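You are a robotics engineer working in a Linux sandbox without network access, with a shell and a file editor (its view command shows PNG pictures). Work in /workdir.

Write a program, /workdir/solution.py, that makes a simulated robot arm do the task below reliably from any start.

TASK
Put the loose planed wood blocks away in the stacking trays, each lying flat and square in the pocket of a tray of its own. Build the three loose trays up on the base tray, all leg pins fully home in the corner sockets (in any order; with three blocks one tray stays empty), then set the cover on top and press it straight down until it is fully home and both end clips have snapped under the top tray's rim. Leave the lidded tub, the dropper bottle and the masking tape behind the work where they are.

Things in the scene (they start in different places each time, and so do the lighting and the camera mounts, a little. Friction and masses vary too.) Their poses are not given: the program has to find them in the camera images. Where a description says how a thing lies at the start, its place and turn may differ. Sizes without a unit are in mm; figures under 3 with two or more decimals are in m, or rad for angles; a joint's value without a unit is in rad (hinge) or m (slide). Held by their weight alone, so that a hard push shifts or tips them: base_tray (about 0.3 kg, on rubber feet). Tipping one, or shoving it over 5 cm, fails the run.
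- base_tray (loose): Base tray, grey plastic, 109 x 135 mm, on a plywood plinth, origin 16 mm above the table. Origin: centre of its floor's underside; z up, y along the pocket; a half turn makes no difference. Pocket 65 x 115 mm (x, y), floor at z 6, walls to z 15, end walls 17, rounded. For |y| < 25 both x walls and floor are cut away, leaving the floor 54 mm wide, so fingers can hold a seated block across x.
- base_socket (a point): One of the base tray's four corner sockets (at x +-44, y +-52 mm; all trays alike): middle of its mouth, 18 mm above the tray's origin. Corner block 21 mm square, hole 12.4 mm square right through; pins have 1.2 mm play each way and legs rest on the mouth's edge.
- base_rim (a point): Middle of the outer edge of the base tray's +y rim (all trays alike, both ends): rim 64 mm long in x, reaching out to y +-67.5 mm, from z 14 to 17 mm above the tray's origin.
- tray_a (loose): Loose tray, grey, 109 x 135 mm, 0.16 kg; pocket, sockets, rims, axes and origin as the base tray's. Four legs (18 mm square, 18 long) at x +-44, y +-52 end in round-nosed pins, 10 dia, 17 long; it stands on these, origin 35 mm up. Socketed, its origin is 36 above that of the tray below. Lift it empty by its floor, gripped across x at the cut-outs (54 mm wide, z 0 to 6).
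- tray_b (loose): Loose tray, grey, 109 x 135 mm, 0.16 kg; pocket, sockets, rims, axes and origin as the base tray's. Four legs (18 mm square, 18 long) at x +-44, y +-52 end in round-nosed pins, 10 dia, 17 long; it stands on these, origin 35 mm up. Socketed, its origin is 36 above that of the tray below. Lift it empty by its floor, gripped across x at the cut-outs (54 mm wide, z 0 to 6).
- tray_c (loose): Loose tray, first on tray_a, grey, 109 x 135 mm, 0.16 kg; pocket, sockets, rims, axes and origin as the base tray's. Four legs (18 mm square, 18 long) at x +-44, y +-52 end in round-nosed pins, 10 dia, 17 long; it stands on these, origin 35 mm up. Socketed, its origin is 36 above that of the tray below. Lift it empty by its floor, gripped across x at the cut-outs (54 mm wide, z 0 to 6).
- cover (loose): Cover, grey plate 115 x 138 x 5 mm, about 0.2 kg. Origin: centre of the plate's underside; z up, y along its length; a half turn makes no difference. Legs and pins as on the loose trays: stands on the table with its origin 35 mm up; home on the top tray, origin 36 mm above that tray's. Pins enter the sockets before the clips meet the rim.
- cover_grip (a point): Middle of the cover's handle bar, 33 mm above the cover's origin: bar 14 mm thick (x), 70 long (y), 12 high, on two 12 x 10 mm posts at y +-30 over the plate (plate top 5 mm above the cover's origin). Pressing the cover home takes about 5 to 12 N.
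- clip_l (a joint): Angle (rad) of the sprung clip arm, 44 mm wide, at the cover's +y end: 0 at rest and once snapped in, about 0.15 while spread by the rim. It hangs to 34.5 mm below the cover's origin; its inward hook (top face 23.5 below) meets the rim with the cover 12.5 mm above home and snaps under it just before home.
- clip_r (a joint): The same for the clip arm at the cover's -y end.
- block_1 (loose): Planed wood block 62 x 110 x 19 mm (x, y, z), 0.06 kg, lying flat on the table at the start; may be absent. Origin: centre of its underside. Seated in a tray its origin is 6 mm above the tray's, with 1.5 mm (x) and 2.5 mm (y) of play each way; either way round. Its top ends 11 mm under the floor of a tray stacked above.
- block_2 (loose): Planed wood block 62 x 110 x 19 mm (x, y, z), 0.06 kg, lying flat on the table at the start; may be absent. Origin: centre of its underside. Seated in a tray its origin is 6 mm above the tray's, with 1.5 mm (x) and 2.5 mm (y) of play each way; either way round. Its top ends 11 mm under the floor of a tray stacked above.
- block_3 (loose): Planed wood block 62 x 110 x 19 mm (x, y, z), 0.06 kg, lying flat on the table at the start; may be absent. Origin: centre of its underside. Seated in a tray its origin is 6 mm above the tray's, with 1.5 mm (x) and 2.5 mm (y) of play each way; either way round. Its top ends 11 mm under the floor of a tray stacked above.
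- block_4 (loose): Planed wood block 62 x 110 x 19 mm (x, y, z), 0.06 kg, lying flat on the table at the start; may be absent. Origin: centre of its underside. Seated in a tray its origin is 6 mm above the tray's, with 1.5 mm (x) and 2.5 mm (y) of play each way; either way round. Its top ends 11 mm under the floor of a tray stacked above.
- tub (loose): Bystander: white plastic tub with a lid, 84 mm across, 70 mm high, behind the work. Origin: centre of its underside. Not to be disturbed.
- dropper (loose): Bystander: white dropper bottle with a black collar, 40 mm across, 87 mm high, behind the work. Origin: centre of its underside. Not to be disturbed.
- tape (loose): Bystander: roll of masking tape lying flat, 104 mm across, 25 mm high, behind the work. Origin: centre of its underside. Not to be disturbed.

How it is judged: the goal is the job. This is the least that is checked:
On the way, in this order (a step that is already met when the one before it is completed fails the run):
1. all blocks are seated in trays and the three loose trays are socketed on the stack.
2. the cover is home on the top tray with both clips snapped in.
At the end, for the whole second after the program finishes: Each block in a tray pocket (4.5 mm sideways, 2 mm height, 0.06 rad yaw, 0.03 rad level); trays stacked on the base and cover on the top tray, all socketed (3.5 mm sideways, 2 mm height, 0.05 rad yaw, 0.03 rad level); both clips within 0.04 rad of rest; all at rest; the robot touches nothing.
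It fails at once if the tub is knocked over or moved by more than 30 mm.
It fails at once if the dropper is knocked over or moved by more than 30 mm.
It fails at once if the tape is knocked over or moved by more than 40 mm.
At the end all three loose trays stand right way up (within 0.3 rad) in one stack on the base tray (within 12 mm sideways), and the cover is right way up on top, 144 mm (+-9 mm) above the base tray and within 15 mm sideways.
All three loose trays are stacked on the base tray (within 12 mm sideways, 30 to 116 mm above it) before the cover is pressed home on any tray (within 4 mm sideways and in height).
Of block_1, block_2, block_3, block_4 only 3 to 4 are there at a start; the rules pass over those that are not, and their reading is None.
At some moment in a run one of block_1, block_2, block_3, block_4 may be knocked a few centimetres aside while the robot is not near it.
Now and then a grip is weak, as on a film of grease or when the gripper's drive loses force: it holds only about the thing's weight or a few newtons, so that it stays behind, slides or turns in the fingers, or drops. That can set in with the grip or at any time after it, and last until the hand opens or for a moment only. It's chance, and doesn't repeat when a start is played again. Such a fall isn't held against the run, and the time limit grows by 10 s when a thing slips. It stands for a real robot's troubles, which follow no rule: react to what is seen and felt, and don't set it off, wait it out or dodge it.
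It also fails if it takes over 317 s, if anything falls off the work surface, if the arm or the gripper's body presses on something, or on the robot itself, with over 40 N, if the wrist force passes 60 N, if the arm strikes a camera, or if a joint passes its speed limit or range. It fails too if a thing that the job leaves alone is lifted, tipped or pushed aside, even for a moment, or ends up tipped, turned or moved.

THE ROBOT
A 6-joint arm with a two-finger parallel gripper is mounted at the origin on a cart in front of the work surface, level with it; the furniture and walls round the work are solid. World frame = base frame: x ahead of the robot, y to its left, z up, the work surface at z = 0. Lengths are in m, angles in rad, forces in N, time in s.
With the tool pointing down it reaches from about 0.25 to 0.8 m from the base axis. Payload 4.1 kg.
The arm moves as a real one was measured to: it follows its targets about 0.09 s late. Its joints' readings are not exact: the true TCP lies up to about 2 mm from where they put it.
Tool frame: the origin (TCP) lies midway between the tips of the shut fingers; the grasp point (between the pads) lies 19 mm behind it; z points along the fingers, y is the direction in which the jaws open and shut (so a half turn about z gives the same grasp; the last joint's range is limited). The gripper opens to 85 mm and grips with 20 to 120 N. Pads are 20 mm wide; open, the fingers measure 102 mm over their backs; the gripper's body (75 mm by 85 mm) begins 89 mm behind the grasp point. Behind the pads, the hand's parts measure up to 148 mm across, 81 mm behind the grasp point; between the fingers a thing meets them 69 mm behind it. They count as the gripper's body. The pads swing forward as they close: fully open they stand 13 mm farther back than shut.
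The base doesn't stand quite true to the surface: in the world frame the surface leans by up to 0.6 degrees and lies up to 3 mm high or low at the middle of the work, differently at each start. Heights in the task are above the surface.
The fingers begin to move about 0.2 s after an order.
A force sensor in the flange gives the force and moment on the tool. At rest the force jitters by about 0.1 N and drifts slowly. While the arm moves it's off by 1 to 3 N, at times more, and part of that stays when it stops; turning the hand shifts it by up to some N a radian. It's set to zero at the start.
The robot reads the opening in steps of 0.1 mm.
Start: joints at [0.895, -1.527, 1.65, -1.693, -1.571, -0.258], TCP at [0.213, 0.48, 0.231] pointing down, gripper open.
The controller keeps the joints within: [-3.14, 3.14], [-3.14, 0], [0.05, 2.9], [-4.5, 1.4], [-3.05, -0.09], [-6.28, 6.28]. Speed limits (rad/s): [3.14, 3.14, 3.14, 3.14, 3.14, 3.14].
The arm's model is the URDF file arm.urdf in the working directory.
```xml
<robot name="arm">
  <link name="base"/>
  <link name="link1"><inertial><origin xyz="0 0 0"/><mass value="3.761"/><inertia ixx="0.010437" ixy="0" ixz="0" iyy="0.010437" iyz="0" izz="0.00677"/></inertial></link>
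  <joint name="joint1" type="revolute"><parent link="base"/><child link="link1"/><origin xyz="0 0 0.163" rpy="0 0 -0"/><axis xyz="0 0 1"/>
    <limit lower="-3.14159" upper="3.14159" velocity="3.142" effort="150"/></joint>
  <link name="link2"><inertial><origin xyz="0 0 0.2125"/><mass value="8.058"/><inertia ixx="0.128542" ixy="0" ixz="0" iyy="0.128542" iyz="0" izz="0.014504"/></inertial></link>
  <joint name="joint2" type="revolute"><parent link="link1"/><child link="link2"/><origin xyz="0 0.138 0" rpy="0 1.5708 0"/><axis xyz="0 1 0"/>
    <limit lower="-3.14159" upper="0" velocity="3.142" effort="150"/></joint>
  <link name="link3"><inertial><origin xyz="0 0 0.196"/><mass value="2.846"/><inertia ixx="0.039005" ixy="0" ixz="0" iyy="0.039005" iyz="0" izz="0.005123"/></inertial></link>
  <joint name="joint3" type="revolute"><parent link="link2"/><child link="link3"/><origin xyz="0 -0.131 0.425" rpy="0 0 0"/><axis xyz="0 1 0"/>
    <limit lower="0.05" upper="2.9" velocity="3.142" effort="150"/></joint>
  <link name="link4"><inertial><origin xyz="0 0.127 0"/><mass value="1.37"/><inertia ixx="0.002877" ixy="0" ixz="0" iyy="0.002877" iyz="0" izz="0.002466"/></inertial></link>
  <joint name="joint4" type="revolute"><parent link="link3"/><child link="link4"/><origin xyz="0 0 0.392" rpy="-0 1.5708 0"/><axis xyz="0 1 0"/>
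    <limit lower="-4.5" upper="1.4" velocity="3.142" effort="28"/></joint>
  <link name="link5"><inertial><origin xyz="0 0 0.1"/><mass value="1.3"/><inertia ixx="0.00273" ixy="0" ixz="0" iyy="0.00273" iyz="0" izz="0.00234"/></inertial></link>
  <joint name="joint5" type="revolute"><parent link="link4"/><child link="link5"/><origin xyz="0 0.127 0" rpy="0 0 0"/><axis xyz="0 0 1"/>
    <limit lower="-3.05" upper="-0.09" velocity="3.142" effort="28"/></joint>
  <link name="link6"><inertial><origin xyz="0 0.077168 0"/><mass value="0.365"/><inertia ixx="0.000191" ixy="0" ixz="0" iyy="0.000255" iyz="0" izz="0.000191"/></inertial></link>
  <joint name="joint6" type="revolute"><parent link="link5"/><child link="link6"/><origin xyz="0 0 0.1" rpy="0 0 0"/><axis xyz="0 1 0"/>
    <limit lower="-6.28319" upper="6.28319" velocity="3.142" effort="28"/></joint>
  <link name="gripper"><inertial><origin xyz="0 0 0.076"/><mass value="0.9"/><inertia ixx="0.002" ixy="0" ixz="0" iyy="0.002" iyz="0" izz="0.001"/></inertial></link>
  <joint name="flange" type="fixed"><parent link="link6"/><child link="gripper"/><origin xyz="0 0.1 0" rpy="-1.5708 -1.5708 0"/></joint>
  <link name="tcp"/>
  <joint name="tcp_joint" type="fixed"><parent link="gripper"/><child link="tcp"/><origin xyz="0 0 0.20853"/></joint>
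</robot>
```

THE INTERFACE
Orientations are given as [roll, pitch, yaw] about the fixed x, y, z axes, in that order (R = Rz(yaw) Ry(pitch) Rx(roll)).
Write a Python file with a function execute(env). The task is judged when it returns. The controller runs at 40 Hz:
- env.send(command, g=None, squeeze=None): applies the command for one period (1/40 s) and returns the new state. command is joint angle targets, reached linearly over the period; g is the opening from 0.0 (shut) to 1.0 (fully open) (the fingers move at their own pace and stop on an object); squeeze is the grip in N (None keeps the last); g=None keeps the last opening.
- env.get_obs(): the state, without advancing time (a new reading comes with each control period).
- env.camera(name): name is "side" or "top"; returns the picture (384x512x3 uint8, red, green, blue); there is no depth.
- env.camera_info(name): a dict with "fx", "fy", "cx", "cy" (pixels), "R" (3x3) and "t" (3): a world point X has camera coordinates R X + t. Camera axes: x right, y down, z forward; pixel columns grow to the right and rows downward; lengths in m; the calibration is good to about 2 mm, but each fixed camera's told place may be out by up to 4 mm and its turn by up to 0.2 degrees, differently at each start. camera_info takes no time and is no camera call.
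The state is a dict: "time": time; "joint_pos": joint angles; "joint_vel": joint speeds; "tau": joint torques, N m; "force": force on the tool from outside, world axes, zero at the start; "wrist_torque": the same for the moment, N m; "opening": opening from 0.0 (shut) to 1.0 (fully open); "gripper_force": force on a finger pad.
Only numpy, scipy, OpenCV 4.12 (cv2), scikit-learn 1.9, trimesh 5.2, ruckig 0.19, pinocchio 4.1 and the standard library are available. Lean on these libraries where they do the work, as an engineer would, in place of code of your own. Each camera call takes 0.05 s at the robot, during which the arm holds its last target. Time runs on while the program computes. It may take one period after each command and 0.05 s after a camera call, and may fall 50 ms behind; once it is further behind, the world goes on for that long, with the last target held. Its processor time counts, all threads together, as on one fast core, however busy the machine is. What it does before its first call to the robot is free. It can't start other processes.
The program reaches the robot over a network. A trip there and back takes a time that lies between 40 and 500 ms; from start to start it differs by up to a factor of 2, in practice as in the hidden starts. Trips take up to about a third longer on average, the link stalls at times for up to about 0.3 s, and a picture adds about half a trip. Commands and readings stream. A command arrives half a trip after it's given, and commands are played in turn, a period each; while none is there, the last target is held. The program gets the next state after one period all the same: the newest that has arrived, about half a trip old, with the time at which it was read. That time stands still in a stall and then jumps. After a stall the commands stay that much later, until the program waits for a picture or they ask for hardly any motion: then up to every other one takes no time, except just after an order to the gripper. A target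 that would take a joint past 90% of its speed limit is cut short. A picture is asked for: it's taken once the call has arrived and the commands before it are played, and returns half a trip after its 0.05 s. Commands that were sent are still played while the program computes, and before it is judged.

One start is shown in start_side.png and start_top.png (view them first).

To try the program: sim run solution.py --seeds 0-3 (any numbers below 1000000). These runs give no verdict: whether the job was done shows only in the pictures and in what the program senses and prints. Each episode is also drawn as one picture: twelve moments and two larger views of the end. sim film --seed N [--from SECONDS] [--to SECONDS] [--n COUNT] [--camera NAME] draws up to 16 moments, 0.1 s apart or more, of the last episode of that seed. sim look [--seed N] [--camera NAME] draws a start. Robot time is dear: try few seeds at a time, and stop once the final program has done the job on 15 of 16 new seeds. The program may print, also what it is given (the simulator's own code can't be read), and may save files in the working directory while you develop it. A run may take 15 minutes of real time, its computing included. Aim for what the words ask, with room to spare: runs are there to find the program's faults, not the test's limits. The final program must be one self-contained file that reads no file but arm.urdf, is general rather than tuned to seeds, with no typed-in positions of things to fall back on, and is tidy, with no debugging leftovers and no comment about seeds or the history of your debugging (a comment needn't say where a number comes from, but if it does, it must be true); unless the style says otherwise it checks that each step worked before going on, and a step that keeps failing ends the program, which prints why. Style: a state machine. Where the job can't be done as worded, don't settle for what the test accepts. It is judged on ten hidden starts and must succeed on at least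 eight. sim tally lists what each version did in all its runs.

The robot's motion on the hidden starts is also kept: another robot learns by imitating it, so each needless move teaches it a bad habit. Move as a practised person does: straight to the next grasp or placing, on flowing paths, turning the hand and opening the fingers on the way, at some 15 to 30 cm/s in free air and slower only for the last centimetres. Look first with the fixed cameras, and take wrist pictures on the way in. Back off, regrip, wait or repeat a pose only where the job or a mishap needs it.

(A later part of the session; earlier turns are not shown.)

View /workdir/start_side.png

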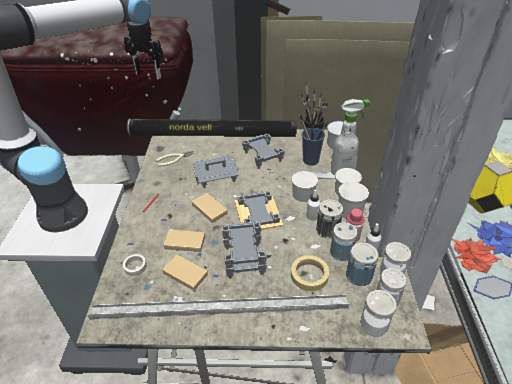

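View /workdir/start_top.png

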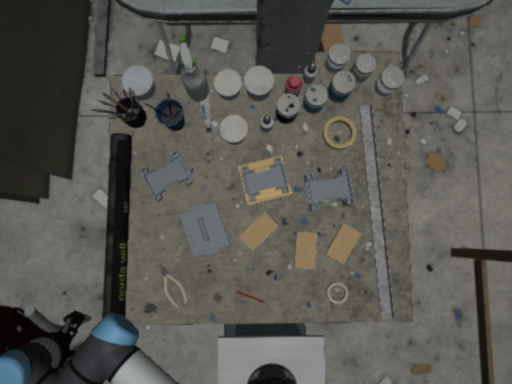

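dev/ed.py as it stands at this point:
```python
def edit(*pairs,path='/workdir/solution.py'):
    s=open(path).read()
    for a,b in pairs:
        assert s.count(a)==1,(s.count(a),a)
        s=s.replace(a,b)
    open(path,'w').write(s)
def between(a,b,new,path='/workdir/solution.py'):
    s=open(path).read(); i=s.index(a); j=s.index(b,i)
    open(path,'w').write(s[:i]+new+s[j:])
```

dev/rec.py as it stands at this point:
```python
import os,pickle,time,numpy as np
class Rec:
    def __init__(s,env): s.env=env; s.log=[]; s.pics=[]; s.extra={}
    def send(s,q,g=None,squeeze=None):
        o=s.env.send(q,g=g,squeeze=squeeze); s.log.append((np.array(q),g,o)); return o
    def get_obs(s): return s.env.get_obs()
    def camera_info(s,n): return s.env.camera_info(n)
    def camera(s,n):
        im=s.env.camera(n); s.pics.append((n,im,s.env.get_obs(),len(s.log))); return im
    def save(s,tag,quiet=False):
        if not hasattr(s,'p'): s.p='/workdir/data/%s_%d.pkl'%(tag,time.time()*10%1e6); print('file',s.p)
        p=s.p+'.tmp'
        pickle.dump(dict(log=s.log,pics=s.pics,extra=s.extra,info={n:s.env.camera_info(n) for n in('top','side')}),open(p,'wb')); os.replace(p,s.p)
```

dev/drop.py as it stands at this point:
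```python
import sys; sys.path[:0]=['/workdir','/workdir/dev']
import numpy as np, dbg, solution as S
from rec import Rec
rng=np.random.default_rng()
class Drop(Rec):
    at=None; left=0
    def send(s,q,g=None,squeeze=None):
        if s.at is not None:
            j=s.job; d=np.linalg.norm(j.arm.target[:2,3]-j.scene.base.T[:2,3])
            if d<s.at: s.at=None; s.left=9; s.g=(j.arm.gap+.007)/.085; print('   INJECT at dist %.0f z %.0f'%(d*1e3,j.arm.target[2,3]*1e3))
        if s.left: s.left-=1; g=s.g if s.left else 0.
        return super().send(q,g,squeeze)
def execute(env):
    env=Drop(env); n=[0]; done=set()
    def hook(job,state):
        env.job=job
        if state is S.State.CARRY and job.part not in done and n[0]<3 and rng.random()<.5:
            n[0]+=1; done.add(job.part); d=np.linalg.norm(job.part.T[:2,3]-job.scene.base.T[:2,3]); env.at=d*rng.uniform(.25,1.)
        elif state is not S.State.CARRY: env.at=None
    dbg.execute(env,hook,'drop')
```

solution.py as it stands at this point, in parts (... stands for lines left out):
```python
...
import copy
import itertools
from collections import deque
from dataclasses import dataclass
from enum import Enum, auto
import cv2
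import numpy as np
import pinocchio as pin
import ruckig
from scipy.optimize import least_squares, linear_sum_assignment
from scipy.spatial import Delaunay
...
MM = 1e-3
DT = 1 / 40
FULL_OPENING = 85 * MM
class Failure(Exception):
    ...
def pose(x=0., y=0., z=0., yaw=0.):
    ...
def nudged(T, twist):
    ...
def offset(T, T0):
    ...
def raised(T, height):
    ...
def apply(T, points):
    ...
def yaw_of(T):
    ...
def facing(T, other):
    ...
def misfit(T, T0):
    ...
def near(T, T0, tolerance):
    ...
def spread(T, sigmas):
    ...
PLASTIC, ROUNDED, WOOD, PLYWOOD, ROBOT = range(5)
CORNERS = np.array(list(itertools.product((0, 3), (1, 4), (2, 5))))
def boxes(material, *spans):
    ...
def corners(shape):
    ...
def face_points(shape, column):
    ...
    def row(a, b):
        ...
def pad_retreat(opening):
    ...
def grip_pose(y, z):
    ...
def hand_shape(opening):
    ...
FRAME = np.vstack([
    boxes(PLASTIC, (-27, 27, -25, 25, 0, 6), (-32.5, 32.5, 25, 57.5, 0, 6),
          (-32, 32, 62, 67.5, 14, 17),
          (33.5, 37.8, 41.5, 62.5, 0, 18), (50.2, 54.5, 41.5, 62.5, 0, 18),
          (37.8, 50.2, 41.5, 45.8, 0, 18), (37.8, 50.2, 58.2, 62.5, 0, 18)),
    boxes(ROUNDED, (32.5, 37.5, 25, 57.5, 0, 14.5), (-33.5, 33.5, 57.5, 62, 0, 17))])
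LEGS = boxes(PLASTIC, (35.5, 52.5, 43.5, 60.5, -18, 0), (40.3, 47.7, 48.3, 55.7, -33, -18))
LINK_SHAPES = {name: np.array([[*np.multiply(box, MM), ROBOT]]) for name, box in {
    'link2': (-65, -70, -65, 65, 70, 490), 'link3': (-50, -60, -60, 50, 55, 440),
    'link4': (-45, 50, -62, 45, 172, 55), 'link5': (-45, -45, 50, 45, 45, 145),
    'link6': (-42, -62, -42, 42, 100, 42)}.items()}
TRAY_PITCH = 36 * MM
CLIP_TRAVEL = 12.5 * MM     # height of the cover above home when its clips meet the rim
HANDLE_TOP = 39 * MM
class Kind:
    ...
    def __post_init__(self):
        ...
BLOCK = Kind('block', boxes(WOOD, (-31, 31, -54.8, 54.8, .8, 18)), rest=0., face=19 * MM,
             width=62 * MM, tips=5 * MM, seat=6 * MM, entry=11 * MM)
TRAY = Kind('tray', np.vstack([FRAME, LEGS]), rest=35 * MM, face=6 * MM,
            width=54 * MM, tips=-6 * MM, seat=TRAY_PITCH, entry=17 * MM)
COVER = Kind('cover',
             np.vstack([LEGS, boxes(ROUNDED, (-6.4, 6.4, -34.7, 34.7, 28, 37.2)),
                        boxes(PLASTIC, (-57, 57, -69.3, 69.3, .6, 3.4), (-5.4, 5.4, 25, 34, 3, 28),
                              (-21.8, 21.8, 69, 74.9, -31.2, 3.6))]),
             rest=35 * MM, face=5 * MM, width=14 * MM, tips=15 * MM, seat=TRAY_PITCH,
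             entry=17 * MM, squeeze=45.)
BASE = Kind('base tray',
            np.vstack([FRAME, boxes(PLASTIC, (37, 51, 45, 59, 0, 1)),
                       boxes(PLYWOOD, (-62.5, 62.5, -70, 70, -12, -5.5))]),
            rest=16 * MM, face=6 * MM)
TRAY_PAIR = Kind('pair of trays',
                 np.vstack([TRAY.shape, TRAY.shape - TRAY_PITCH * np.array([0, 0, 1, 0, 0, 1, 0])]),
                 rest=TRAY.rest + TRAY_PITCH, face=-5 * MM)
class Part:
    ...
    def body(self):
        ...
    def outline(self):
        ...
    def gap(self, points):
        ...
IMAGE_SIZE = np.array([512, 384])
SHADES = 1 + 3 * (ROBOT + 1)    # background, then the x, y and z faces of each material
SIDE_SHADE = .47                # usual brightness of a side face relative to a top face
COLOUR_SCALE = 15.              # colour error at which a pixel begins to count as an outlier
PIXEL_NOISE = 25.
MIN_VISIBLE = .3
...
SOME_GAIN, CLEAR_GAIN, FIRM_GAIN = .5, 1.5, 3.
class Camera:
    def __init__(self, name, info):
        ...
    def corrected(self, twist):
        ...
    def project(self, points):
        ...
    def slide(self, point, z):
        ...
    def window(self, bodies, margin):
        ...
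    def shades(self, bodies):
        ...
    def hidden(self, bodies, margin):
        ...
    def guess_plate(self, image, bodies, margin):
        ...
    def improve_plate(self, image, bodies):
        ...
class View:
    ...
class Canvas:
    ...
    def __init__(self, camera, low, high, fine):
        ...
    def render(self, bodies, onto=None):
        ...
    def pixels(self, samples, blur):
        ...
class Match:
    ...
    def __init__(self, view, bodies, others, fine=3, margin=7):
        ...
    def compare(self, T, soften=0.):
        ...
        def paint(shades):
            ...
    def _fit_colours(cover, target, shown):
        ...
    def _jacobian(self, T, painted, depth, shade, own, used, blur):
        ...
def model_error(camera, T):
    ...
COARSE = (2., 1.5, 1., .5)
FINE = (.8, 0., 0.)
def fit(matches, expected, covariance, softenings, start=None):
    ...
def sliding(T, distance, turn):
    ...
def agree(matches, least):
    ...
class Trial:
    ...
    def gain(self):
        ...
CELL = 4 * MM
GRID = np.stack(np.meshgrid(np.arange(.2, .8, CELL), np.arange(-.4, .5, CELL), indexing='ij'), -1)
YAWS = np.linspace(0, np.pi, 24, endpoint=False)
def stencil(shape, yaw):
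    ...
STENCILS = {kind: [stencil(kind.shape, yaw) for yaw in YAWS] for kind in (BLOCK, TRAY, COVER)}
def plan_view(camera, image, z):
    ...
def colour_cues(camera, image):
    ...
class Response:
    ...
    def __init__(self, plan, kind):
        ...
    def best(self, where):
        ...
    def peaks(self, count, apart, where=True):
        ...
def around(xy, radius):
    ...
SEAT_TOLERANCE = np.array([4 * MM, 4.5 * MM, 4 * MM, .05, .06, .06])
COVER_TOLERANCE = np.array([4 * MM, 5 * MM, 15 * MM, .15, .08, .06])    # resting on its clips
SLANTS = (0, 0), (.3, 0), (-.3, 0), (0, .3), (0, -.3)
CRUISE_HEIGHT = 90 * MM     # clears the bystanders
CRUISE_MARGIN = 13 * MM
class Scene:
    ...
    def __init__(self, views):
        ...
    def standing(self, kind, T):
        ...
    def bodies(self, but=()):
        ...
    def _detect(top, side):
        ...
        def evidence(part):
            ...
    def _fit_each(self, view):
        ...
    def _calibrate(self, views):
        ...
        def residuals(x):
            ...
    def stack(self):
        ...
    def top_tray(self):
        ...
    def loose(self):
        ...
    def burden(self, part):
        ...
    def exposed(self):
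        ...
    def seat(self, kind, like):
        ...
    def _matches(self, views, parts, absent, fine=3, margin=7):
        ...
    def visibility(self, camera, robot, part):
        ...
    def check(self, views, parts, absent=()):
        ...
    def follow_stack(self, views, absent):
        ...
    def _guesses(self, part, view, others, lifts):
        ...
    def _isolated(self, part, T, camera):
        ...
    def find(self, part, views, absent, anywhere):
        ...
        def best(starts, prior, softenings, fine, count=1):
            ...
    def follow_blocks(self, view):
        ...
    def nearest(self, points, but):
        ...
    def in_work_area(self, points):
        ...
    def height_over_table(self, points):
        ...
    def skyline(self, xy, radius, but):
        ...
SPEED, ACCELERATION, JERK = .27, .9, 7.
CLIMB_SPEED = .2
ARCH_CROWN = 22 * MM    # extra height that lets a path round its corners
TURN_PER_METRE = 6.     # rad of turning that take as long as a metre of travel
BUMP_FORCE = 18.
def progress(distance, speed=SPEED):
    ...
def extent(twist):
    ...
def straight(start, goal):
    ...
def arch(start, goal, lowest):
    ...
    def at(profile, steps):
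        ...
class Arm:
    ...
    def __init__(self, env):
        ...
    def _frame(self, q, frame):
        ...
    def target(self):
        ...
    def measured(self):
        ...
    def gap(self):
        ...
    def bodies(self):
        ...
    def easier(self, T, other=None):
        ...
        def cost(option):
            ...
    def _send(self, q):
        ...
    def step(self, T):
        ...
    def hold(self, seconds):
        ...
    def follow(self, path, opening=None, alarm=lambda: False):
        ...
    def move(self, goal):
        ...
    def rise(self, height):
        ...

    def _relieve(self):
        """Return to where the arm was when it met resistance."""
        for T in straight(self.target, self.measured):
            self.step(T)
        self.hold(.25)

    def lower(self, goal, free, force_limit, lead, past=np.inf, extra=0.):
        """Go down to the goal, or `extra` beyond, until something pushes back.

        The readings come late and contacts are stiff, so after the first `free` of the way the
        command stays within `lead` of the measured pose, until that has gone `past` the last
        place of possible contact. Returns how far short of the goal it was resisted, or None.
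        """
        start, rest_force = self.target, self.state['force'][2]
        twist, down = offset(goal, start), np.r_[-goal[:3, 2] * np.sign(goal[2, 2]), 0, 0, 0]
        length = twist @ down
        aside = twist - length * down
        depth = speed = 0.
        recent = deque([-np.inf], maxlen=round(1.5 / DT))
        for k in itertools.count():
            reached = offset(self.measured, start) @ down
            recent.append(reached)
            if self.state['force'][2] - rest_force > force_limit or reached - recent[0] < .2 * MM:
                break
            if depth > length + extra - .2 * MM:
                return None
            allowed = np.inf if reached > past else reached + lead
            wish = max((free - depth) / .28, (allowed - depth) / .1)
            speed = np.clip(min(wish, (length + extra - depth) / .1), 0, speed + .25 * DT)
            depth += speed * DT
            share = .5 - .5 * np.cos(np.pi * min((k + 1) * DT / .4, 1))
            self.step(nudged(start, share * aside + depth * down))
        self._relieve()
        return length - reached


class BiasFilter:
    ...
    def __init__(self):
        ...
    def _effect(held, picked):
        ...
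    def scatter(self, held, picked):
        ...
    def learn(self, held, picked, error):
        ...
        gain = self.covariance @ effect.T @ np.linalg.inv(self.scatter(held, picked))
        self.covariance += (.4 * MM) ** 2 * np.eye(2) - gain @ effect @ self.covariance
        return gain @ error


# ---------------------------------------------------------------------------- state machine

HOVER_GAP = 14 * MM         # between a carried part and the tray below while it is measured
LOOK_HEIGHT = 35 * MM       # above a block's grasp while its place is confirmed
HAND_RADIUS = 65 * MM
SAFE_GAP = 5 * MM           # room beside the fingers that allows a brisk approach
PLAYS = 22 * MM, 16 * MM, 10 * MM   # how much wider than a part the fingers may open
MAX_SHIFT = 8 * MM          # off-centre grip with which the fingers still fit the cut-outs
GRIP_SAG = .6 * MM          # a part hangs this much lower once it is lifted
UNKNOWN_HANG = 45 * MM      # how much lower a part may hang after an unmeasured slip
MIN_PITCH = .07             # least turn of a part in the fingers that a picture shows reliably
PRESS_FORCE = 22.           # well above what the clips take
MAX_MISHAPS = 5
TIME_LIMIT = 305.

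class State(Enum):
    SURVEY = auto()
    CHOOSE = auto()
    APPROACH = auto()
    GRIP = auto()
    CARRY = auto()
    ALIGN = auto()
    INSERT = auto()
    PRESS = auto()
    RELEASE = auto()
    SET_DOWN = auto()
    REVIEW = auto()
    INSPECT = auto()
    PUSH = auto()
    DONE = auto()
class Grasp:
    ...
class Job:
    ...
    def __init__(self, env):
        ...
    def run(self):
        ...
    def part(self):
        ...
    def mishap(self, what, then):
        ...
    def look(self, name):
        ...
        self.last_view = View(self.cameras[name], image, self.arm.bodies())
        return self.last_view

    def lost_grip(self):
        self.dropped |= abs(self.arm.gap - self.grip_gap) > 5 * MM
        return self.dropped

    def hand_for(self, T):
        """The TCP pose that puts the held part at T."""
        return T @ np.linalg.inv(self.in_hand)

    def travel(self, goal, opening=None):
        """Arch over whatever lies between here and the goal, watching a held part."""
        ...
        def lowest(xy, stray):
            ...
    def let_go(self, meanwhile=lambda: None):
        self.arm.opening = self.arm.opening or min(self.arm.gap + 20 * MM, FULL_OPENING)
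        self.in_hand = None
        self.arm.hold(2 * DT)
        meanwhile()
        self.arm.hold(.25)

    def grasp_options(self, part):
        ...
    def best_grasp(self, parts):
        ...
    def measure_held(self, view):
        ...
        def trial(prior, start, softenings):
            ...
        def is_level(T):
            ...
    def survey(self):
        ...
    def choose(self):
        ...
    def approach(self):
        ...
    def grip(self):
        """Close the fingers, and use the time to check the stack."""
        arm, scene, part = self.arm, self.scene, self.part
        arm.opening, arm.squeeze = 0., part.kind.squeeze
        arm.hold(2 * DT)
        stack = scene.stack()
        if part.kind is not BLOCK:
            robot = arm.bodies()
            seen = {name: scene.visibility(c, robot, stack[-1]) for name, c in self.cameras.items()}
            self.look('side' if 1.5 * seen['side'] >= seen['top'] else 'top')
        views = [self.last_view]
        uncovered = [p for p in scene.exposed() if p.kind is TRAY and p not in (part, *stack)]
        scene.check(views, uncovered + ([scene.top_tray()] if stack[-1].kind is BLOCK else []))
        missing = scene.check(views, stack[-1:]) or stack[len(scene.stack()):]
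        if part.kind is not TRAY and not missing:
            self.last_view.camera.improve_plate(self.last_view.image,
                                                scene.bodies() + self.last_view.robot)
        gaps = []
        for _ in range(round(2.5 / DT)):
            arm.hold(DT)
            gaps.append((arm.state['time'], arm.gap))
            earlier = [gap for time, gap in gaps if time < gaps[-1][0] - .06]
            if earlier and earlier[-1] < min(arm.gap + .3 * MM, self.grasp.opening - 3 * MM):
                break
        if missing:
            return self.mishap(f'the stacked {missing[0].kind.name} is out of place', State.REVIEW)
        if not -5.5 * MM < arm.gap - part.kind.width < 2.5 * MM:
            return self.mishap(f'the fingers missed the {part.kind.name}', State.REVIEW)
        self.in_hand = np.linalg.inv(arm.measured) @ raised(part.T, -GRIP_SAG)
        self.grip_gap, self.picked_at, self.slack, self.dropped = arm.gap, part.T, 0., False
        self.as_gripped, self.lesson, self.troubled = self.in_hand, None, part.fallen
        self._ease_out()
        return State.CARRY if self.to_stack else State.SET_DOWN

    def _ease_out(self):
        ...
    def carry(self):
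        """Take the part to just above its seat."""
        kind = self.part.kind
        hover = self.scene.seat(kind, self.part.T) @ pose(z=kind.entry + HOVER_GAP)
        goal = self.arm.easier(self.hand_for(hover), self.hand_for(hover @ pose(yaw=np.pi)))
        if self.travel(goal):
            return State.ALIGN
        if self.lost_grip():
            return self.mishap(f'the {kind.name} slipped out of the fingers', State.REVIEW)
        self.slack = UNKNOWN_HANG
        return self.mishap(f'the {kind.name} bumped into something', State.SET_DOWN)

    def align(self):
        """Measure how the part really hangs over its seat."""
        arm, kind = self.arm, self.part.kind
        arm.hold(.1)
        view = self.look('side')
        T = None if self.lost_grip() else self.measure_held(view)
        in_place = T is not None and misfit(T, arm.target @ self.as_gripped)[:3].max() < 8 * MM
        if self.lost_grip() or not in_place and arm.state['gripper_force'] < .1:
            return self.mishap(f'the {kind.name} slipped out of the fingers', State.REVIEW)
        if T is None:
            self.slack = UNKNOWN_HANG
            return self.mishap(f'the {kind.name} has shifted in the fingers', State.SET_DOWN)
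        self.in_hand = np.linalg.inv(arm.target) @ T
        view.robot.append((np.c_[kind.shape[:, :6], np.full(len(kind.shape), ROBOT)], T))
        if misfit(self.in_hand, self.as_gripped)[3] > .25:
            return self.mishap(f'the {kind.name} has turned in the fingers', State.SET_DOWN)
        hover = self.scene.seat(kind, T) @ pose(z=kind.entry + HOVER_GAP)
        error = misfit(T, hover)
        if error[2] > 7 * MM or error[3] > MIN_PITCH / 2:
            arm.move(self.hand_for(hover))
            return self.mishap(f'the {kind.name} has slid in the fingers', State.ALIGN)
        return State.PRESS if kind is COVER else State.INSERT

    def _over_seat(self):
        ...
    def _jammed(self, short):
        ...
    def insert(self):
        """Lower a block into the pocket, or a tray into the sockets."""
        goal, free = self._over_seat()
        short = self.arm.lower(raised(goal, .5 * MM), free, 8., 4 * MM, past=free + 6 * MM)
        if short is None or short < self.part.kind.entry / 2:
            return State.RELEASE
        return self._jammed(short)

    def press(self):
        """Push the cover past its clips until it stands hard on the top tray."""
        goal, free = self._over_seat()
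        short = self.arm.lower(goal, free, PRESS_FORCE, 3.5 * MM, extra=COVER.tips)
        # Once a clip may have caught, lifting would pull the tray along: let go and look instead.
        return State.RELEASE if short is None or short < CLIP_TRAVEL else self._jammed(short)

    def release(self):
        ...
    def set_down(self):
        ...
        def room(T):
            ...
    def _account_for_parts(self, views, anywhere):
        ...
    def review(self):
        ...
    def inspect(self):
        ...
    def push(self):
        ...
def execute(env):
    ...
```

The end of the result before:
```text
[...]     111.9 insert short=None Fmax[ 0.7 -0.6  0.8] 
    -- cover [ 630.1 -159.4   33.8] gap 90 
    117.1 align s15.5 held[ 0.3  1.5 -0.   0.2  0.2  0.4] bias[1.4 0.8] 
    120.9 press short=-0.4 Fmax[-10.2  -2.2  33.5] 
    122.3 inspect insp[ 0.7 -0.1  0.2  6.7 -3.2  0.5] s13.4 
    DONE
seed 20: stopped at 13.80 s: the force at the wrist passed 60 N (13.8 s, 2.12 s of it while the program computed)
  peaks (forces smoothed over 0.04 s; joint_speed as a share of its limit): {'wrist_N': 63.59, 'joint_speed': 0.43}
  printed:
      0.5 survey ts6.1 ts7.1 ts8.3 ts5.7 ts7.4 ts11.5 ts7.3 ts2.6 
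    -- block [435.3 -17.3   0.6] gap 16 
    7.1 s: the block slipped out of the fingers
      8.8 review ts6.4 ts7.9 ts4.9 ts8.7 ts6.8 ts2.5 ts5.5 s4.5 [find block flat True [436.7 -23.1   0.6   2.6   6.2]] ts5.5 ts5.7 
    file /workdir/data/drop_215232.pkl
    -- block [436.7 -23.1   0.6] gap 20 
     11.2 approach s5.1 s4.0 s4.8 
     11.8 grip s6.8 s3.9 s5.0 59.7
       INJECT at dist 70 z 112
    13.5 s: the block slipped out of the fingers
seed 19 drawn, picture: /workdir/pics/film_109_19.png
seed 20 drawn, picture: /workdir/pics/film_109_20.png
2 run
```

```bash
cd /workdir && sim film --seed 20 --from 12.6 --to 13.8 --n 12 --camera side; python - <<'E'
import pickle,numpy as np,sys
sys.path.insert(0,'.')
from solution import *
d=pickle.load(open('data/drop_215232.pkl','rb'))
class E:
    def get_obs(s): return d['log'][0][2]
a=Arm(E())
np.set_printoptions(precision=1,suppress=True)
for l in d['log'][-50:]:
    print('%.2f'%l[2]['time'],l[1],a._frame(np.array(l[0]),a.tcp)[:3,3]*1e3,a._frame(np.array(l[2]['joint_pos']),a.tcp)[:3,3]*1e3,'%.1f'%(l[2]['opening']*85),np.array(l[2]['force']),'%.1f'%l[2]['gripper_force'])
E
```

```text
picture: /workdir/pics/part_3_20.png
6.79 None [463.8  -4.2  96.5] [434.9 -16.8   9.7] 61.1 [ 3.4 -0.2 -2.3] 6.9
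6.82 None [468.2  -2.3 100.2] [434.9 -16.8  12.7] 61.0 [ 3.4 -0.2 -2.3] 6.8
6.84 None [472.6  -0.3 103.4] [434.9 -16.8  16.3] 56.9 [ 3.5 -1.  -1.1] 0.0
6.87 None [477.1   1.6 106.1] [435.  -16.8  20.4] 51.3 [ 3.1 -0.8 -0.5] 0.0
6.89 None [481.    3.5 108.5] [435.2 -16.8  24.8] 45.5 [ 3.5 -0.8 -0.4] 0.0
6.92 None [484.4   5.1 110.5] [435.3 -16.8  29.4] 39.7 [ 3.2 -0.9 -0.8] 0.0
6.94 None [487.4   6.5 112.3] [435.6 -16.8  34.3] 33.8 [ 2.5 -1.5  0.2] 0.0
6.97 None [489.8   7.7 113.7] [436.  -16.6  39.1] 27.8 [ 2.4 -1.6  0. ] 0.0
6.99 None [491.7   8.7 114.9] [436.6 -16.4  44.1] 21.8 [ 2.5 -1.1  0.7] 0.0
7.03 None [493.2   9.5 115.8] [438.3 -15.7  52.3] 11.6 [ 2.1 -1.1  0.8] 0.0
7.06 None [494.2  10.  116.4] [439.7 -15.1  57.2] 5.6 [ 3.1 -1.   1.1] 0.0
7.08 None [494.6  10.2 116.7] [441.4 -14.3  62.2] 1.1 [ 2.3 -0.6 -0.2] 0.0
7.11 None [494.6  10.2 116.7] [443.5 -13.4  67.1] 0.2 [ 2.1 -0.8 -0.9] 0.0
7.13 0.23817467970794876 [494.6  10.2 116.7] [446.  -12.3  72.1] 0.0 [ 2.5 -1.5  0.2] 0.0
7.16 None [494.6  10.2 116.7] [448.9 -11.1  77. ] 0.0 [ 3.  -0.7  0.4] 0.0
7.18 None [494.6  10.2 116.7] [452.1  -9.7  81.9] 0.0 [ 3.4 -0.9  0.4] 0.0
7.21 None [494.6  10.2 116.7] [455.6  -8.1  86.5] 0.0 [ 3.2 -0.3  0.4] 0.0
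7.23 None [494.6  10.2 116.7] [459.5  -6.4  91. ] 0.0 [3.2 0.5 0.3] 0.0
7.26 None [494.6  10.2 116.7] [463.6  -4.7  95.2] 0.0 [ 2.4 -0.1  0.8] 0.0
7.27 None [494.6  10.2 116.7] [465.   -4.   96.5] 0.0 [1.6 0.5 0.6] 0.0
7.29 None [494.6  10.2 116.7] [469.2  -2.2 100.2] 0.0 [2.9 1.1 0.2] 0.0
7.32 None [494.6  10.2 116.7] [473.5  -0.3 103.4] 0.0 [ 2.6  0.7 -0.6] 0.0
7.35 None [494.6  10.2 116.7] [478.8   2.1 107. ] 0.0 [2.5 1.5 0.8] 0.0
7.38 None [494.6  10.2 116.7] [482.3   3.8 109.2] 0.0 [2.6 0.6 0.5] 0.0
7.41 None [494.6  10.2 116.7] [486.3   5.8 111.7] 0.0 [2.9 0.9 0.9] 0.0
7.43 None [494.6  10.2 116.7] [488.8   7.1 113.2] 0.0 [3.2 0.8 1. ] 0.0
7.46 None [494.6  10.2 116.8] [490.8   8.1 114.4] 0.0 [2.6 1.4 1.3] 0.0
7.47 None [494.6  10.2 117.1] [491.9   8.7 115. ] 0.0 [2.3 0.7 1.6] 0.0
7.50 None [494.6  10.2 117.8] [493.1   9.3 115.7] 0.0 [2.2 0.7 1. ] 0.0
7.53 None [494.6  10.2 118.8] [493.9   9.7 116.2] 0.0 [2.2 0.4 0.6] 0.0
7.56 None [494.6  10.2 120.4] [494.4  10.  116.5] 0.0 [ 1.8  0.3 -0.3] 0.0
7.58 None [494.6  10.2 122.4] [494.5  10.2 116.6] 0.0 [ 1.6  0.  -0.5] 0.0
7.60 None [494.6  10.2 124.8] [494.6  10.2 116.6] 0.0 [ 2.   0.1 -0.4] 0.0
7.60 None [494.6  10.2 127.4] [494.6  10.2 116.6] 0.0 [ 2.   0.1 -0.4] 0.0
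7.62 None [494.6  10.2 130.2] [494.6  10.2 116.6] 0.0 [ 1.6 -0.  -0.3] 0.0
7.65 None [494.6  10.2 133.1] [494.6  10.2 116.6] 0.0 [ 1.7  0.3 -0.4] 0.0
7.71 None [494.6  10.2 135.9] [494.6  10.3 116.6] 5.9 [ 1.4  0.1 -0.3] 0.0
7.73 None [494.6  10.2 138.5] [494.6  10.2 116.6] 9.7 [ 1.3  0.1 -0.2] 0.0
7.76 None [494.6  10.2 140.9] [494.6  10.2 116.6] 13.3 [ 1.7  0.1 -0.5] 0.0
7.78 None [494.6  10.2 142.9] [494.6  10.2 116.6] 17.1 [ 1.2  0.3 -0.4] 0.0
7.81 None [494.6  10.2 144.5] [494.6  10.2 116.6] 19.7 [ 1.6  0.1 -0.4] 0.0
7.81 None [494.6  10.2 145.5] [494.6  10.2 116.6] 19.7 [ 1.6  0.1 -0.4] 0.0
7.81 None [494.6  10.2 146.2] [494.6  10.2 116.6] 19.7 [ 1.6  0.1 -0.4] 0.0
7.83 None [494.6  10.2 146.5] [494.6  10.2 116.7] 20.2 [ 1.5  0.3 -0.3] 0.0
7.86 None [494.6  10.2 146.6] [494.6  10.2 116.7] 20.2 [ 1.4  0.4 -0.6] 0.0
7.92 None [494.6  10.2 146.7] [494.5  10.3 117.7] 20.2 [ 1.4  0.3 -1.2] 0.0
7.94 1.0 [494.6  10.2 146.7] [494.5  10.3 118.3] 20.2 [ 1.5  0.1 -1.1] 0.0
7.97 None [494.6  10.2 146.7] [494.5  10.3 119.5] 20.2 [ 1.4  0.5 -1.1] 0.0
7.99 None [494.6  10.2 146.7] [494.4  10.3 121.1] 20.2 [ 1.8  0.4 -0.5] 0.0
8.01 None [494.6  10.2 146.7] [494.4  10.3 122.4] 20.2 [ 1.4  0.6 -0.5] 0.0
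```

View /workdir/pics/part_3_20.png

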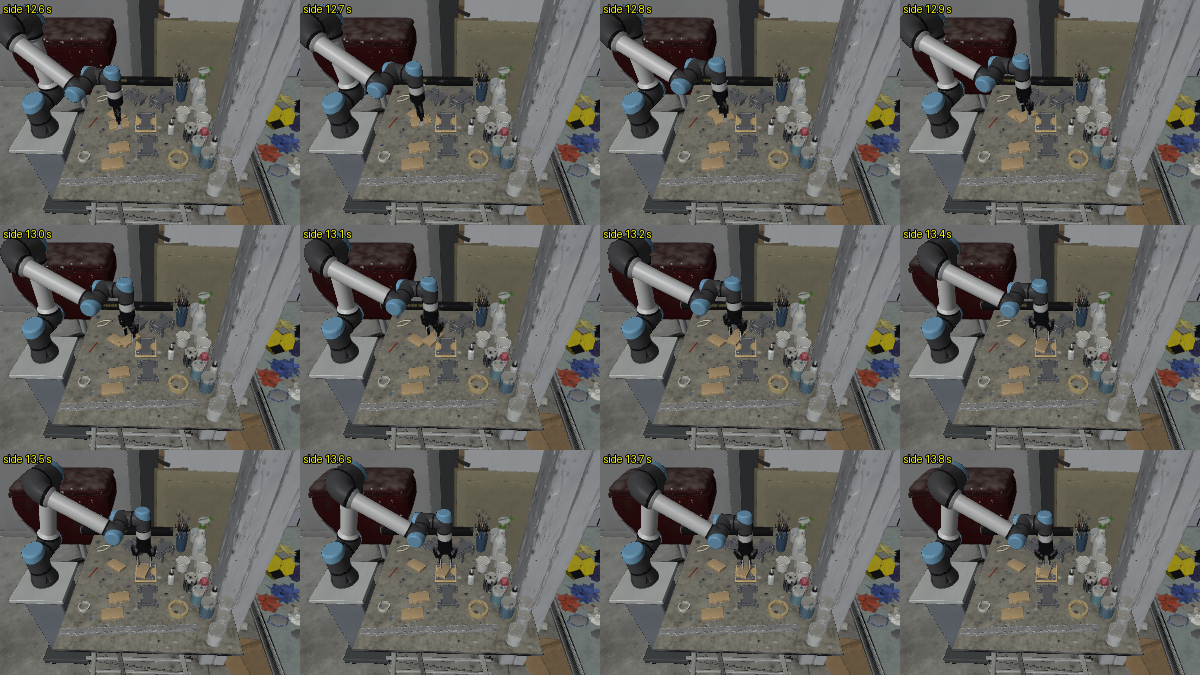

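```bash
cd /workdir && python - <<'E'
import sys; sys.path.insert(0,'dev')
from ed import *
edit(
("HOVER_GAP = 14 * MM         # between a carried part and the tray below while it is measured\n",
 "HOVER_GAP = 22 * MM         # under a part while it is measured; the hand clears it if it drops\n"),
("GRIP_SAG = ", "OVERGRIP = 10 * MM          # how much further the fingers may shut; they swing down as they do\nGRIP_SAG = "),
("        arm.opening, arm.squeeze = 0., part.kind.squeeze\n","        arm.opening, arm.squeeze = part.kind.width - OVERGRIP, part.kind.squeeze\n"),
("        self.arm.opening = self.arm.opening or min(self.arm.gap + 20 * MM, FULL_OPENING)\n",
 "        if self.arm.opening < self.part.kind.width:\n            self.arm.opening = min(self.arm.gap + 20 * MM, FULL_OPENING)\n"),
("lead, past=np.inf, extra=0.):\n        \"\"\"Go down to the goal, or `extra` beyond, until something pushes back.",
 "lead, past=np.inf, extra=0., alarm=lambda: False):\n        \"\"\"Go down to the goal, or `extra` beyond, until something pushes back or an alarm."),
("Returns how far short of the goal it was resisted, or None.","Returns how far short of the goal it was stopped, or None."),
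("""            if self.state['force'][2] - rest_force > force_limit or reached - recent[0] < .2 * MM:
""","""            stalled = reached - recent[0] < .2 * MM
            if self.state['force'][2] - rest_force > force_limit or stalled or alarm():
"""),
("""        short = self.arm.lower(raised(goal, .5 * MM), free, 8., 4 * MM, past=free + 6 * MM)
""","""        short = self.arm.lower(raised(goal, .5 * MM), free, 8., 4 * MM, past=free + 6 * MM,
                               alarm=self.lost_grip)
        if self.dropped:
            return self.slipped_out()
"""),
("""        short = self.arm.lower(goal, free, PRESS_FORCE, 3.5 * MM, extra=COVER.tips)
""","""        short = self.arm.lower(goal, free, PRESS_FORCE, 3.5 * MM, extra=COVER.tips,
                               alarm=self.lost_grip)
        if self.dropped:
            return self.slipped_out()
"""),
("""        if self.lost_grip():
            return self.mishap(f'the {kind.name} slipped out of the fingers', State.REVIEW)
""","""        if self.lost_grip():
            return self.slipped_out()
"""),
("""< .1:
            return self.mishap(f'the {kind.name} slipped out of the fingers', State.REVIEW)
""","""< .1:
            return self.slipped_out()
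"""),
("""    def hand_for(self, T):""","""    def slipped_out(self):
        return self.mishap(f'the {self.part.kind.name} slipped out of the fingers', State.REVIEW)

    def hand_for(self, T):"""),
)
E
cat > dev/drop2.py <<'E'
import sys; sys.path[:0]=['/workdir','/workdir/dev']
import numpy as np, dbg, solution as S
from rec import Rec
rng=np.random.default_rng()
class Drop(Rec):
    at=None; left=0; count=None
    def send(s,q,g=None,squeeze=None):
        j=getattr(s,'job',None); go=False
        if s.at is not None:
            d=np.linalg.norm(j.arm.target[:2,3]-j.scene.base.T[:2,3]); go=d<s.at
        if s.count is not None:
            s.count-=1; go=s.count<0
        if go: s.at=s.count=None; s.left=9; s.g=(j.arm.gap+.007)/.085; print('   INJECT %s at'%s.st,(j.arm.target[:3,3]-j.scene.top_tray().T[:3,3])*1e3)
        if s.left: s.left-=1; g=s.g if s.left else j.arm.opening/.085
        return super().send(q,g,squeeze)
def execute(env):
    env=Drop(env); done=[]
    def hook(job,state):
        env.job=job; env.st=state.name
        if state is S.State.CARRY: print('   grip %.1f mm %.1f N'%(job.arm.gap*1e3,job.arm.state['gripper_force']))
        if state is S.State.CARRY and job.part not in done:
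            done.append(job.part); n=len(done); env.plan={1:.07,2:.03,3:'a',4:'a',5:'i'}.get(n,'a' if job.part.kind is S.COVER else None)
            if isinstance(env.plan,float): env.at=env.plan
        elif state is S.State.ALIGN and env.plan=='a': env.count=0; env.plan=None
        elif state is S.State.INSERT and env.plan=='i': env.count=0; env.plan=None
    dbg.execute(env,hook,'drop')
E
sed -i 's/g=s.g if s.left else 0\./g=s.g if s.left else s.job.arm.opening\/.085/' dev/drop.py
sim run dev/drop2.py --seeds 20-21 2>&1 | tail -160
```

```text
    FAIL the cover has fallen over and cannot be righted ['s1.3', 'ts1.4', '[find cover flat False ]', 'ts1.5', 'ts17.5']
seed 21: ran (229.97 s, 30.51 s of it while the program computed)
  peaks (forces smoothed over 0.04 s; joint_speed as a share of its limit): {'wrist_N': 31.85, 'joint_speed': 0.45}
  printed:
      0.5 survey ts8.2 ts18.3 ts18.1 ts13.9 ts6.1 ts8.8 ts2.9 
    -- block [463.   58.3  -0.2] gap 10 
       grip 59.9 mm 31.7 N
       INJECT CARRY at [-66.5  20.   95.6]
    7.2 s: the block slipped out of the fingers
     12.9 review ts10.7 s10.7 t8.6 t9.8 s2.9 s1.2 ts0.6 [find block flat False ] ts18.4 ts18.2 ts6.1 ts8.9 ts2.8 ts2.1 ts7.9 [find block any True [627.3   8.7  32.9 159.9  35.4]] ts4.3 ts4.4 
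    file /workdir/data/drop_220023.pkl
    -- block [627.3   8.7  32.9] gap 11 
     21.6 approach s6.8 s10.3 s5.6 <bl [-1.2  2.6 16.8]> short=None Fmax[-0.6 -0.6 -0.9] 
     22.3 grip s2.9 s3.2 59.5
       grip 59.5 mm 32.8 N
    24.0 s: the block has slid in the fingers
     24.0 align s7.0 s11.8 held[-4.3  1.4  5.5 91.4 -0.8  3.5] bias[0. 0.] 
     24.4 align s14.1 held[-0.4 -0.9  0.  -0.  -0.4  1.5] bias[0. 0.] 
    25.9 s: the block caught on the tray below
     25.9 insert short=27.0 Fmax[ 3.9  3.9 11.7] 
    27.1 s: the block has slid in the fingers
     27.1 align s7.4 s9.7 held[  3.    0.  -12.4  -0.3  -0.1   0.5] bias[0. 0.] 
     27.5 align s9.3 held[-0.2  0.1  0.  -0.3 -0.1  2. ] bias[0. 0.] 
     29.5 insert short=None Fmax[1.  0.6 1. ] 
     29.8 release s6.5 s11.2 seatF 0.7 
    -- tray [ 563.3 -177.7   70.3] gap 21 
       grip 51.8 mm 30.9 N
       INJECT CARRY at [ -9.1 -28.4 102.3]
    33.9 s: the tray slipped out of the fingers
     33.9 align  
     39.3 review ts11.5 s11.6 ts6.1 ts4.9 s0.6 ts1.6 [find tray flat False ] ts18.3 ts18.2 ts6.2 ts6.4 ts0.7 ts9.5 [find tray any True [627.9  14.6  61.2  62.1 173.1]] ts4.8 s5.4 <bl [ -1.1  -2.4 -31.4]> 
    39.3 s: the tray has to be moved first
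    -- tray [627.9  14.6  61.2] gap 21 PARK
     48.9 approach short=None Fmax[1.1 1.9 1.4] 
     49.6 grip s3.8 s3.8 51.7
     56.0 set_down short=None Fmax[ 1.9  1.3 -2. ] 
     57.7 review ts9.0 ts16.2 ts6.5 t9.3 ts8.6 ts4.7 <bl [-0.4  3.6  6.3]> ts3.8 s6.8 [find tray flat True [461.2  58.9  34.8   9.2   1.7]] ts3.8 ts4.0 
    -- block [630.1   3.   20.4] gap 9 
     64.2 approach s9.2 s11.4 s12.6 <bl [ 0.6 -1.8 -3.4]> short=None Fmax[ 0.7 -0.8 -1.1] 
     65.0 grip s6.6 s4.0 s3.6 60.4
       grip 60.4 mm 31.7 N
     65.9 align s24.6 held[ 1.5 -0.7 -0.   0.2  0.5  1.7] bias[0. 0.] 
     67.9 insert short=None Fmax[-1.  -0.9  1.2] 
     68.2 release s9.7 s11.3 seatF 1.8 
    -- tray [461.2  58.7  34.8] gap 17 
     69.9 approach  
    70.5 s: the stacked block is out of place
     70.5 grip s8.8 s4.1 s3.4 s6.4 <bl [ 1.   5.6 -0.5]> 51.8
     72.1 review ts8.4 ts16.4 ts6.8 t9.4 ts8.6 ts4.7 <bl [-1.2  1.6 19.7]> ts4.8 s6.3 [find tray flat True [460.7  60.1  34.8   9.2   1.7]] ts4.8 ts4.9 
    -- block [624.7   1.6  20.4] gap 5 
     78.2 approach s9.7 s11.4 s6.8 <bl [  0.9  -1.1 -11.5]> short=None Fmax[ 0.6 -0.7  0.7] 
     78.9 grip s6.4 s4.0 s3.9 60.1
       grip 60.1 mm 32.0 N
    80.5 s: the block has slid in the fingers
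     80.5 align s6.8 s27.3 held[-1.   1.5  4.  98.6  0.1  1.7] bias[0. 0.] 
     80.9 align s28.4 held[-0.   0.9 -0.  -0.1  0.   2.2] bias[0. 0.] 
     83.0 insert short=None Fmax[1.1 3.2 2.4] 
     83.3 release s6.3 s11.8 seatF 1.0 
    -- tray [460.5  60.1  34.8] gap 17 
     84.9 approach  
     85.6 grip s8.8 s4.1 s4.2 s12.1 <bl [-0.1  1.1 14. ]> 51.8
       grip 51.8 mm 30.5 N
     87.7 align s12.6 held[-1.  -1.1  0.   0.  -0.1 -1.3] bias[0. 0.] 
     89.9 insert short=None Fmax[ 0.7 -0.9 -0.8] 
     90.2 release s7.4 s11.1 seatF 0.5 
    -- block [401.8 164.8   0.2] gap 6 
       grip 59.9 mm 31.2 N
       INJECT ALIGN at [ 0.4 -0.3 39.2]
     96.1 align s23.0 held[ 0.1  1.6  0.   0.1 -0.1  1.5] bias[1.  1.8] 
    96.5 s: the block slipped out of the fingers
     96.5 insert short=32.5 Fmax[ 0.3 -0.3 -0.3] 
    101.8 review s11.6 ts6.2 ts7.8 s4.0 s1.6 ts0.9 [find block flat False ] ts18.2 ts6.2 ts8.2 ts4.5 ts2.5 ts8.4 [find block any True [629.4   9.9  64.3  34.3 118.2]] ts4.0 ts2.7 
    -- block [629.4   9.9  64.3] gap 11 
    111.0 approach s10.9 s11.5 <bl [-1.3  0.  22.4]> short=None Fmax[ 1.1 -1.1  0.9] 
    111.7 grip s8.0 s4.0 s3.2 59.6
       grip 59.6 mm 31.6 N
    112.7 align s11.6 held[-1.7 -0.4  0.   0.  -1.   6.9] bias[1.  1.8] 
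    114.4 s: the block caught on the tray below
    114.4 insert short=21.9 Fmax[2.  2.5 9.7] 
    115.7 s: the block has slid in the fingers
    115.7 align s8.6 s9.8 held[ 1.4  0.3 -7.8 -0.1 -0.3 -6.4] bias[1.  1.8] 
    116.2 align s10.4 held[ 0.2  0.2 -0.  -0.1 -0.5 -2.6] bias[1.  1.8] 
    118.8 insert short=None Fmax[ 0.6 -0.7  0.9] 
    119.1 release s11.2 seatF 0.9 
    -- tray [ 563.2 -177.    34.3] gap 58 
    121.5 s: the stacked block is out of place
    121.5 grip s8.0 s2.2 <tr [-1.3 -0.9  1.8]> s5.8 <bl [ 0.1  5.3 -3.9]> 51.8
    123.1 review ts6.9 ts17.8 t9.3 ts9.0 <bl [-1.1  3.2 15.8]> ts5.1 s3.7 [find tray flat True [ 563.4 -176.9   34.3    9.2    1.7]] ts5.1 ts3.1 
    -- block [625.8   0.9  56.4] gap 5 
    129.1 approach s6.2 s11.2 short=None Fmax[ 1.  -0.5  0.7] 
    129.7 grip s3.7 s3.9 60.1
       grip 60.1 mm 32.5 N
    131.5 s: the block has slid in the fingers
    131.5 align s5.4 s22.5 held[-0.1  1.4  4.6 91.8 -0.2  1.1] bias[1.  1.8] 
    132.0 align s27.8 held[-0.1  0.6 -0.   0.   0.1 -0.5] bias[1.  1.8] 
    134.1 insert short=None Fmax[0.7 1.1 0.7] 
    134.4 release s11.2 seatF 0.5 
    -- tray [ 563.4 -176.9   34.3] gap 58 
    136.1 approach  
    136.8 grip s8.0 s5.1 s18.7 <bl [-0.5  1.4  3.6]> 51.8
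       grip 51.8 mm 31.0 N
       INJECT ALIGN at [ 0.9  0.4 66. ]
    138.7 align s10.9 held[-0.3 -1.4  0.   0.1 -0.3  3.7] bias[1.  1.8] 
    139.2 s: the tray slipped out of the fingers
    139.2 insert short=38.5 Fmax[-0.2 -0.3  1. ] 
    144.9 review s12.4 ts6.3 ts4.3 s1.9 ts0.8 [find tray flat False ] ts18.1 ts6.2 ts4.9 ts2.5 ts11.2 [find tray any True [630.3   8.5  87.    3.5   0.7]] ts8.3 ts11.3 
    -- block [ 390.1 -162.3    0.8] gap 119 
       grip 60.0 mm 30.7 N
    155.4 align s26.1 held[-0.5 -1.1  0.  -0.   0.2 -1.6] bias[1.  1.8] 
       INJECT INSERT at [ 0.4 -0.3 39. ]
    156.5 s: the block slipped out of the fingers
    156.5 insert short=28.5 Fmax[-0.4 -0.7  0.7] 
    161.9 review ts6.3 ts7.7 s1.5 s0.1 [find block flat False ] ts6.3 ts7.5 ts2.3 ts8.8 [find block any True [632.3   7.2 101.1  29.7 122.2]] ts4.3 ts2.4 
    -- block [632.3   7.2 101.1] gap 12 
    171.7 approach s11.5 <bl [-1.  -0.2 12.2]> short=None Fmax[-0.5 -0.9  1. ] 
    172.5 grip s7.9 s3.0 59.6
       grip 59.6 mm 31.0 N
    173.5 align s9.8 held[-2.7  0.   0.   0.1 -0.6  2.8] bias[1.  1.8] 
    175.4 s: the block caught on the tray below
    175.4 insert short=19.9 Fmax[-5.8  3.2 29.8] 
    176.6 s: the block has slid in the fingers
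    176.6 align s23.8 s23.4 held[ 2.3  0.5 -8.   0.2 -0.2 -5.9] bias[1.  1.8] 
    177.1 align s17.9 held[ 0.2  0.2 -0.   0.3 -0.3 -5.5] bias[1.  1.8] 
    179.3 insert short=None Fmax[ 0.9 -0.6  1.2] 
    179.6 release seatF 3.4 
    -- tray [587.9 213.4  33.4] gap 25 
    182.2 s: the stacked block is out of place
    182.2 grip s2.2 <tr [-1.2  0.4  7.5]> s5.6 <bl [ 0.5  6.7 10.1]> 51.7
    183.8 review ts5.8 ts5.4 <bl [-1.1  2.  14.9]> ts3.9 s7.8 [find tray flat True [588.7 213.3  33.4   9.2   1.7]] ts4.1 ts2.8 <tr [ 1.6 -0.2  1.9]> 
    -- block [628.4   0.1  93. ] gap 5 
    190.8 approach s6.5 short=None Fmax[0.6 0.6 0.8] 
    191.7 grip s3.7 60.1
       grip 60.1 mm 32.3 N
    193.4 s: the block has slid in the fingers
    193.4 align s4.6 s18.4 held[ -0.2   1.6   4.3 103.1   0.1  -0.8] bias[1.  1.8] 
    193.9 align s29.1 held[-0.2  0.8 -0.  -0.  -0.  -0.7] bias[1.  1.8] 
    196.2 insert short=None Fmax[-0.7 -0.6  0.7] 
    196.4 release seatF 8.2 
    -- tray [588.7 213.3  33.4] gap 26 
    198.2 approach  
    199.0 grip s4.5 s16.5 <bl [-0.5  1.1  1.9]> 51.7
       grip 51.7 mm 32.0 N
    201.1 align s14.6 held[-0.9  0.7 -0.   0.1 -0.2  0.9] bias[1.  1.8] 
    203.5 insert short=None Fmax[-0.7 -0.5  0.6] 
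    203.8 release seatF -0.0 
    -- cover [442.  301.7  34.6] gap 154 
       grip 11.3 mm 47.9 N
       INJECT ALIGN at [ 0.6  0.  90.8]
    209.2 align s8.5 held[-0.  -0.3 -0.   0.2 -0.1 -1.7] bias[1.5 2.1] 
    209.8 s: the cover slipped out of the fingers
    209.8 press short=39.0 Fmax[0.3 0.5 1.7] 
    215.4 review s1.9 ts0.9 [find cover flat False ] ts1.9 ts10.2 [find cover any True [631.3   7.4 164.2  -3.9 -70.2]] ts9.2 ts10.2 
    220.3 s: the cover is not home
    220.3 inspect insp[ 0.2  0.1  4.1 67.1  7.5 -1.4] s8.3 
    227.3 push short=2.1 Fmax[-8.5  3.4 31.6] 
    228.2 inspect insp[ 1.2  0.4  1.5  9.7  6.2 -1.5] s8.6 
    DONE
seed 20 drawn, picture: /workdir/pics/film_111_20.png
seed 21 drawn, picture: /workdir/pics/film_111_21.png
2 run
```

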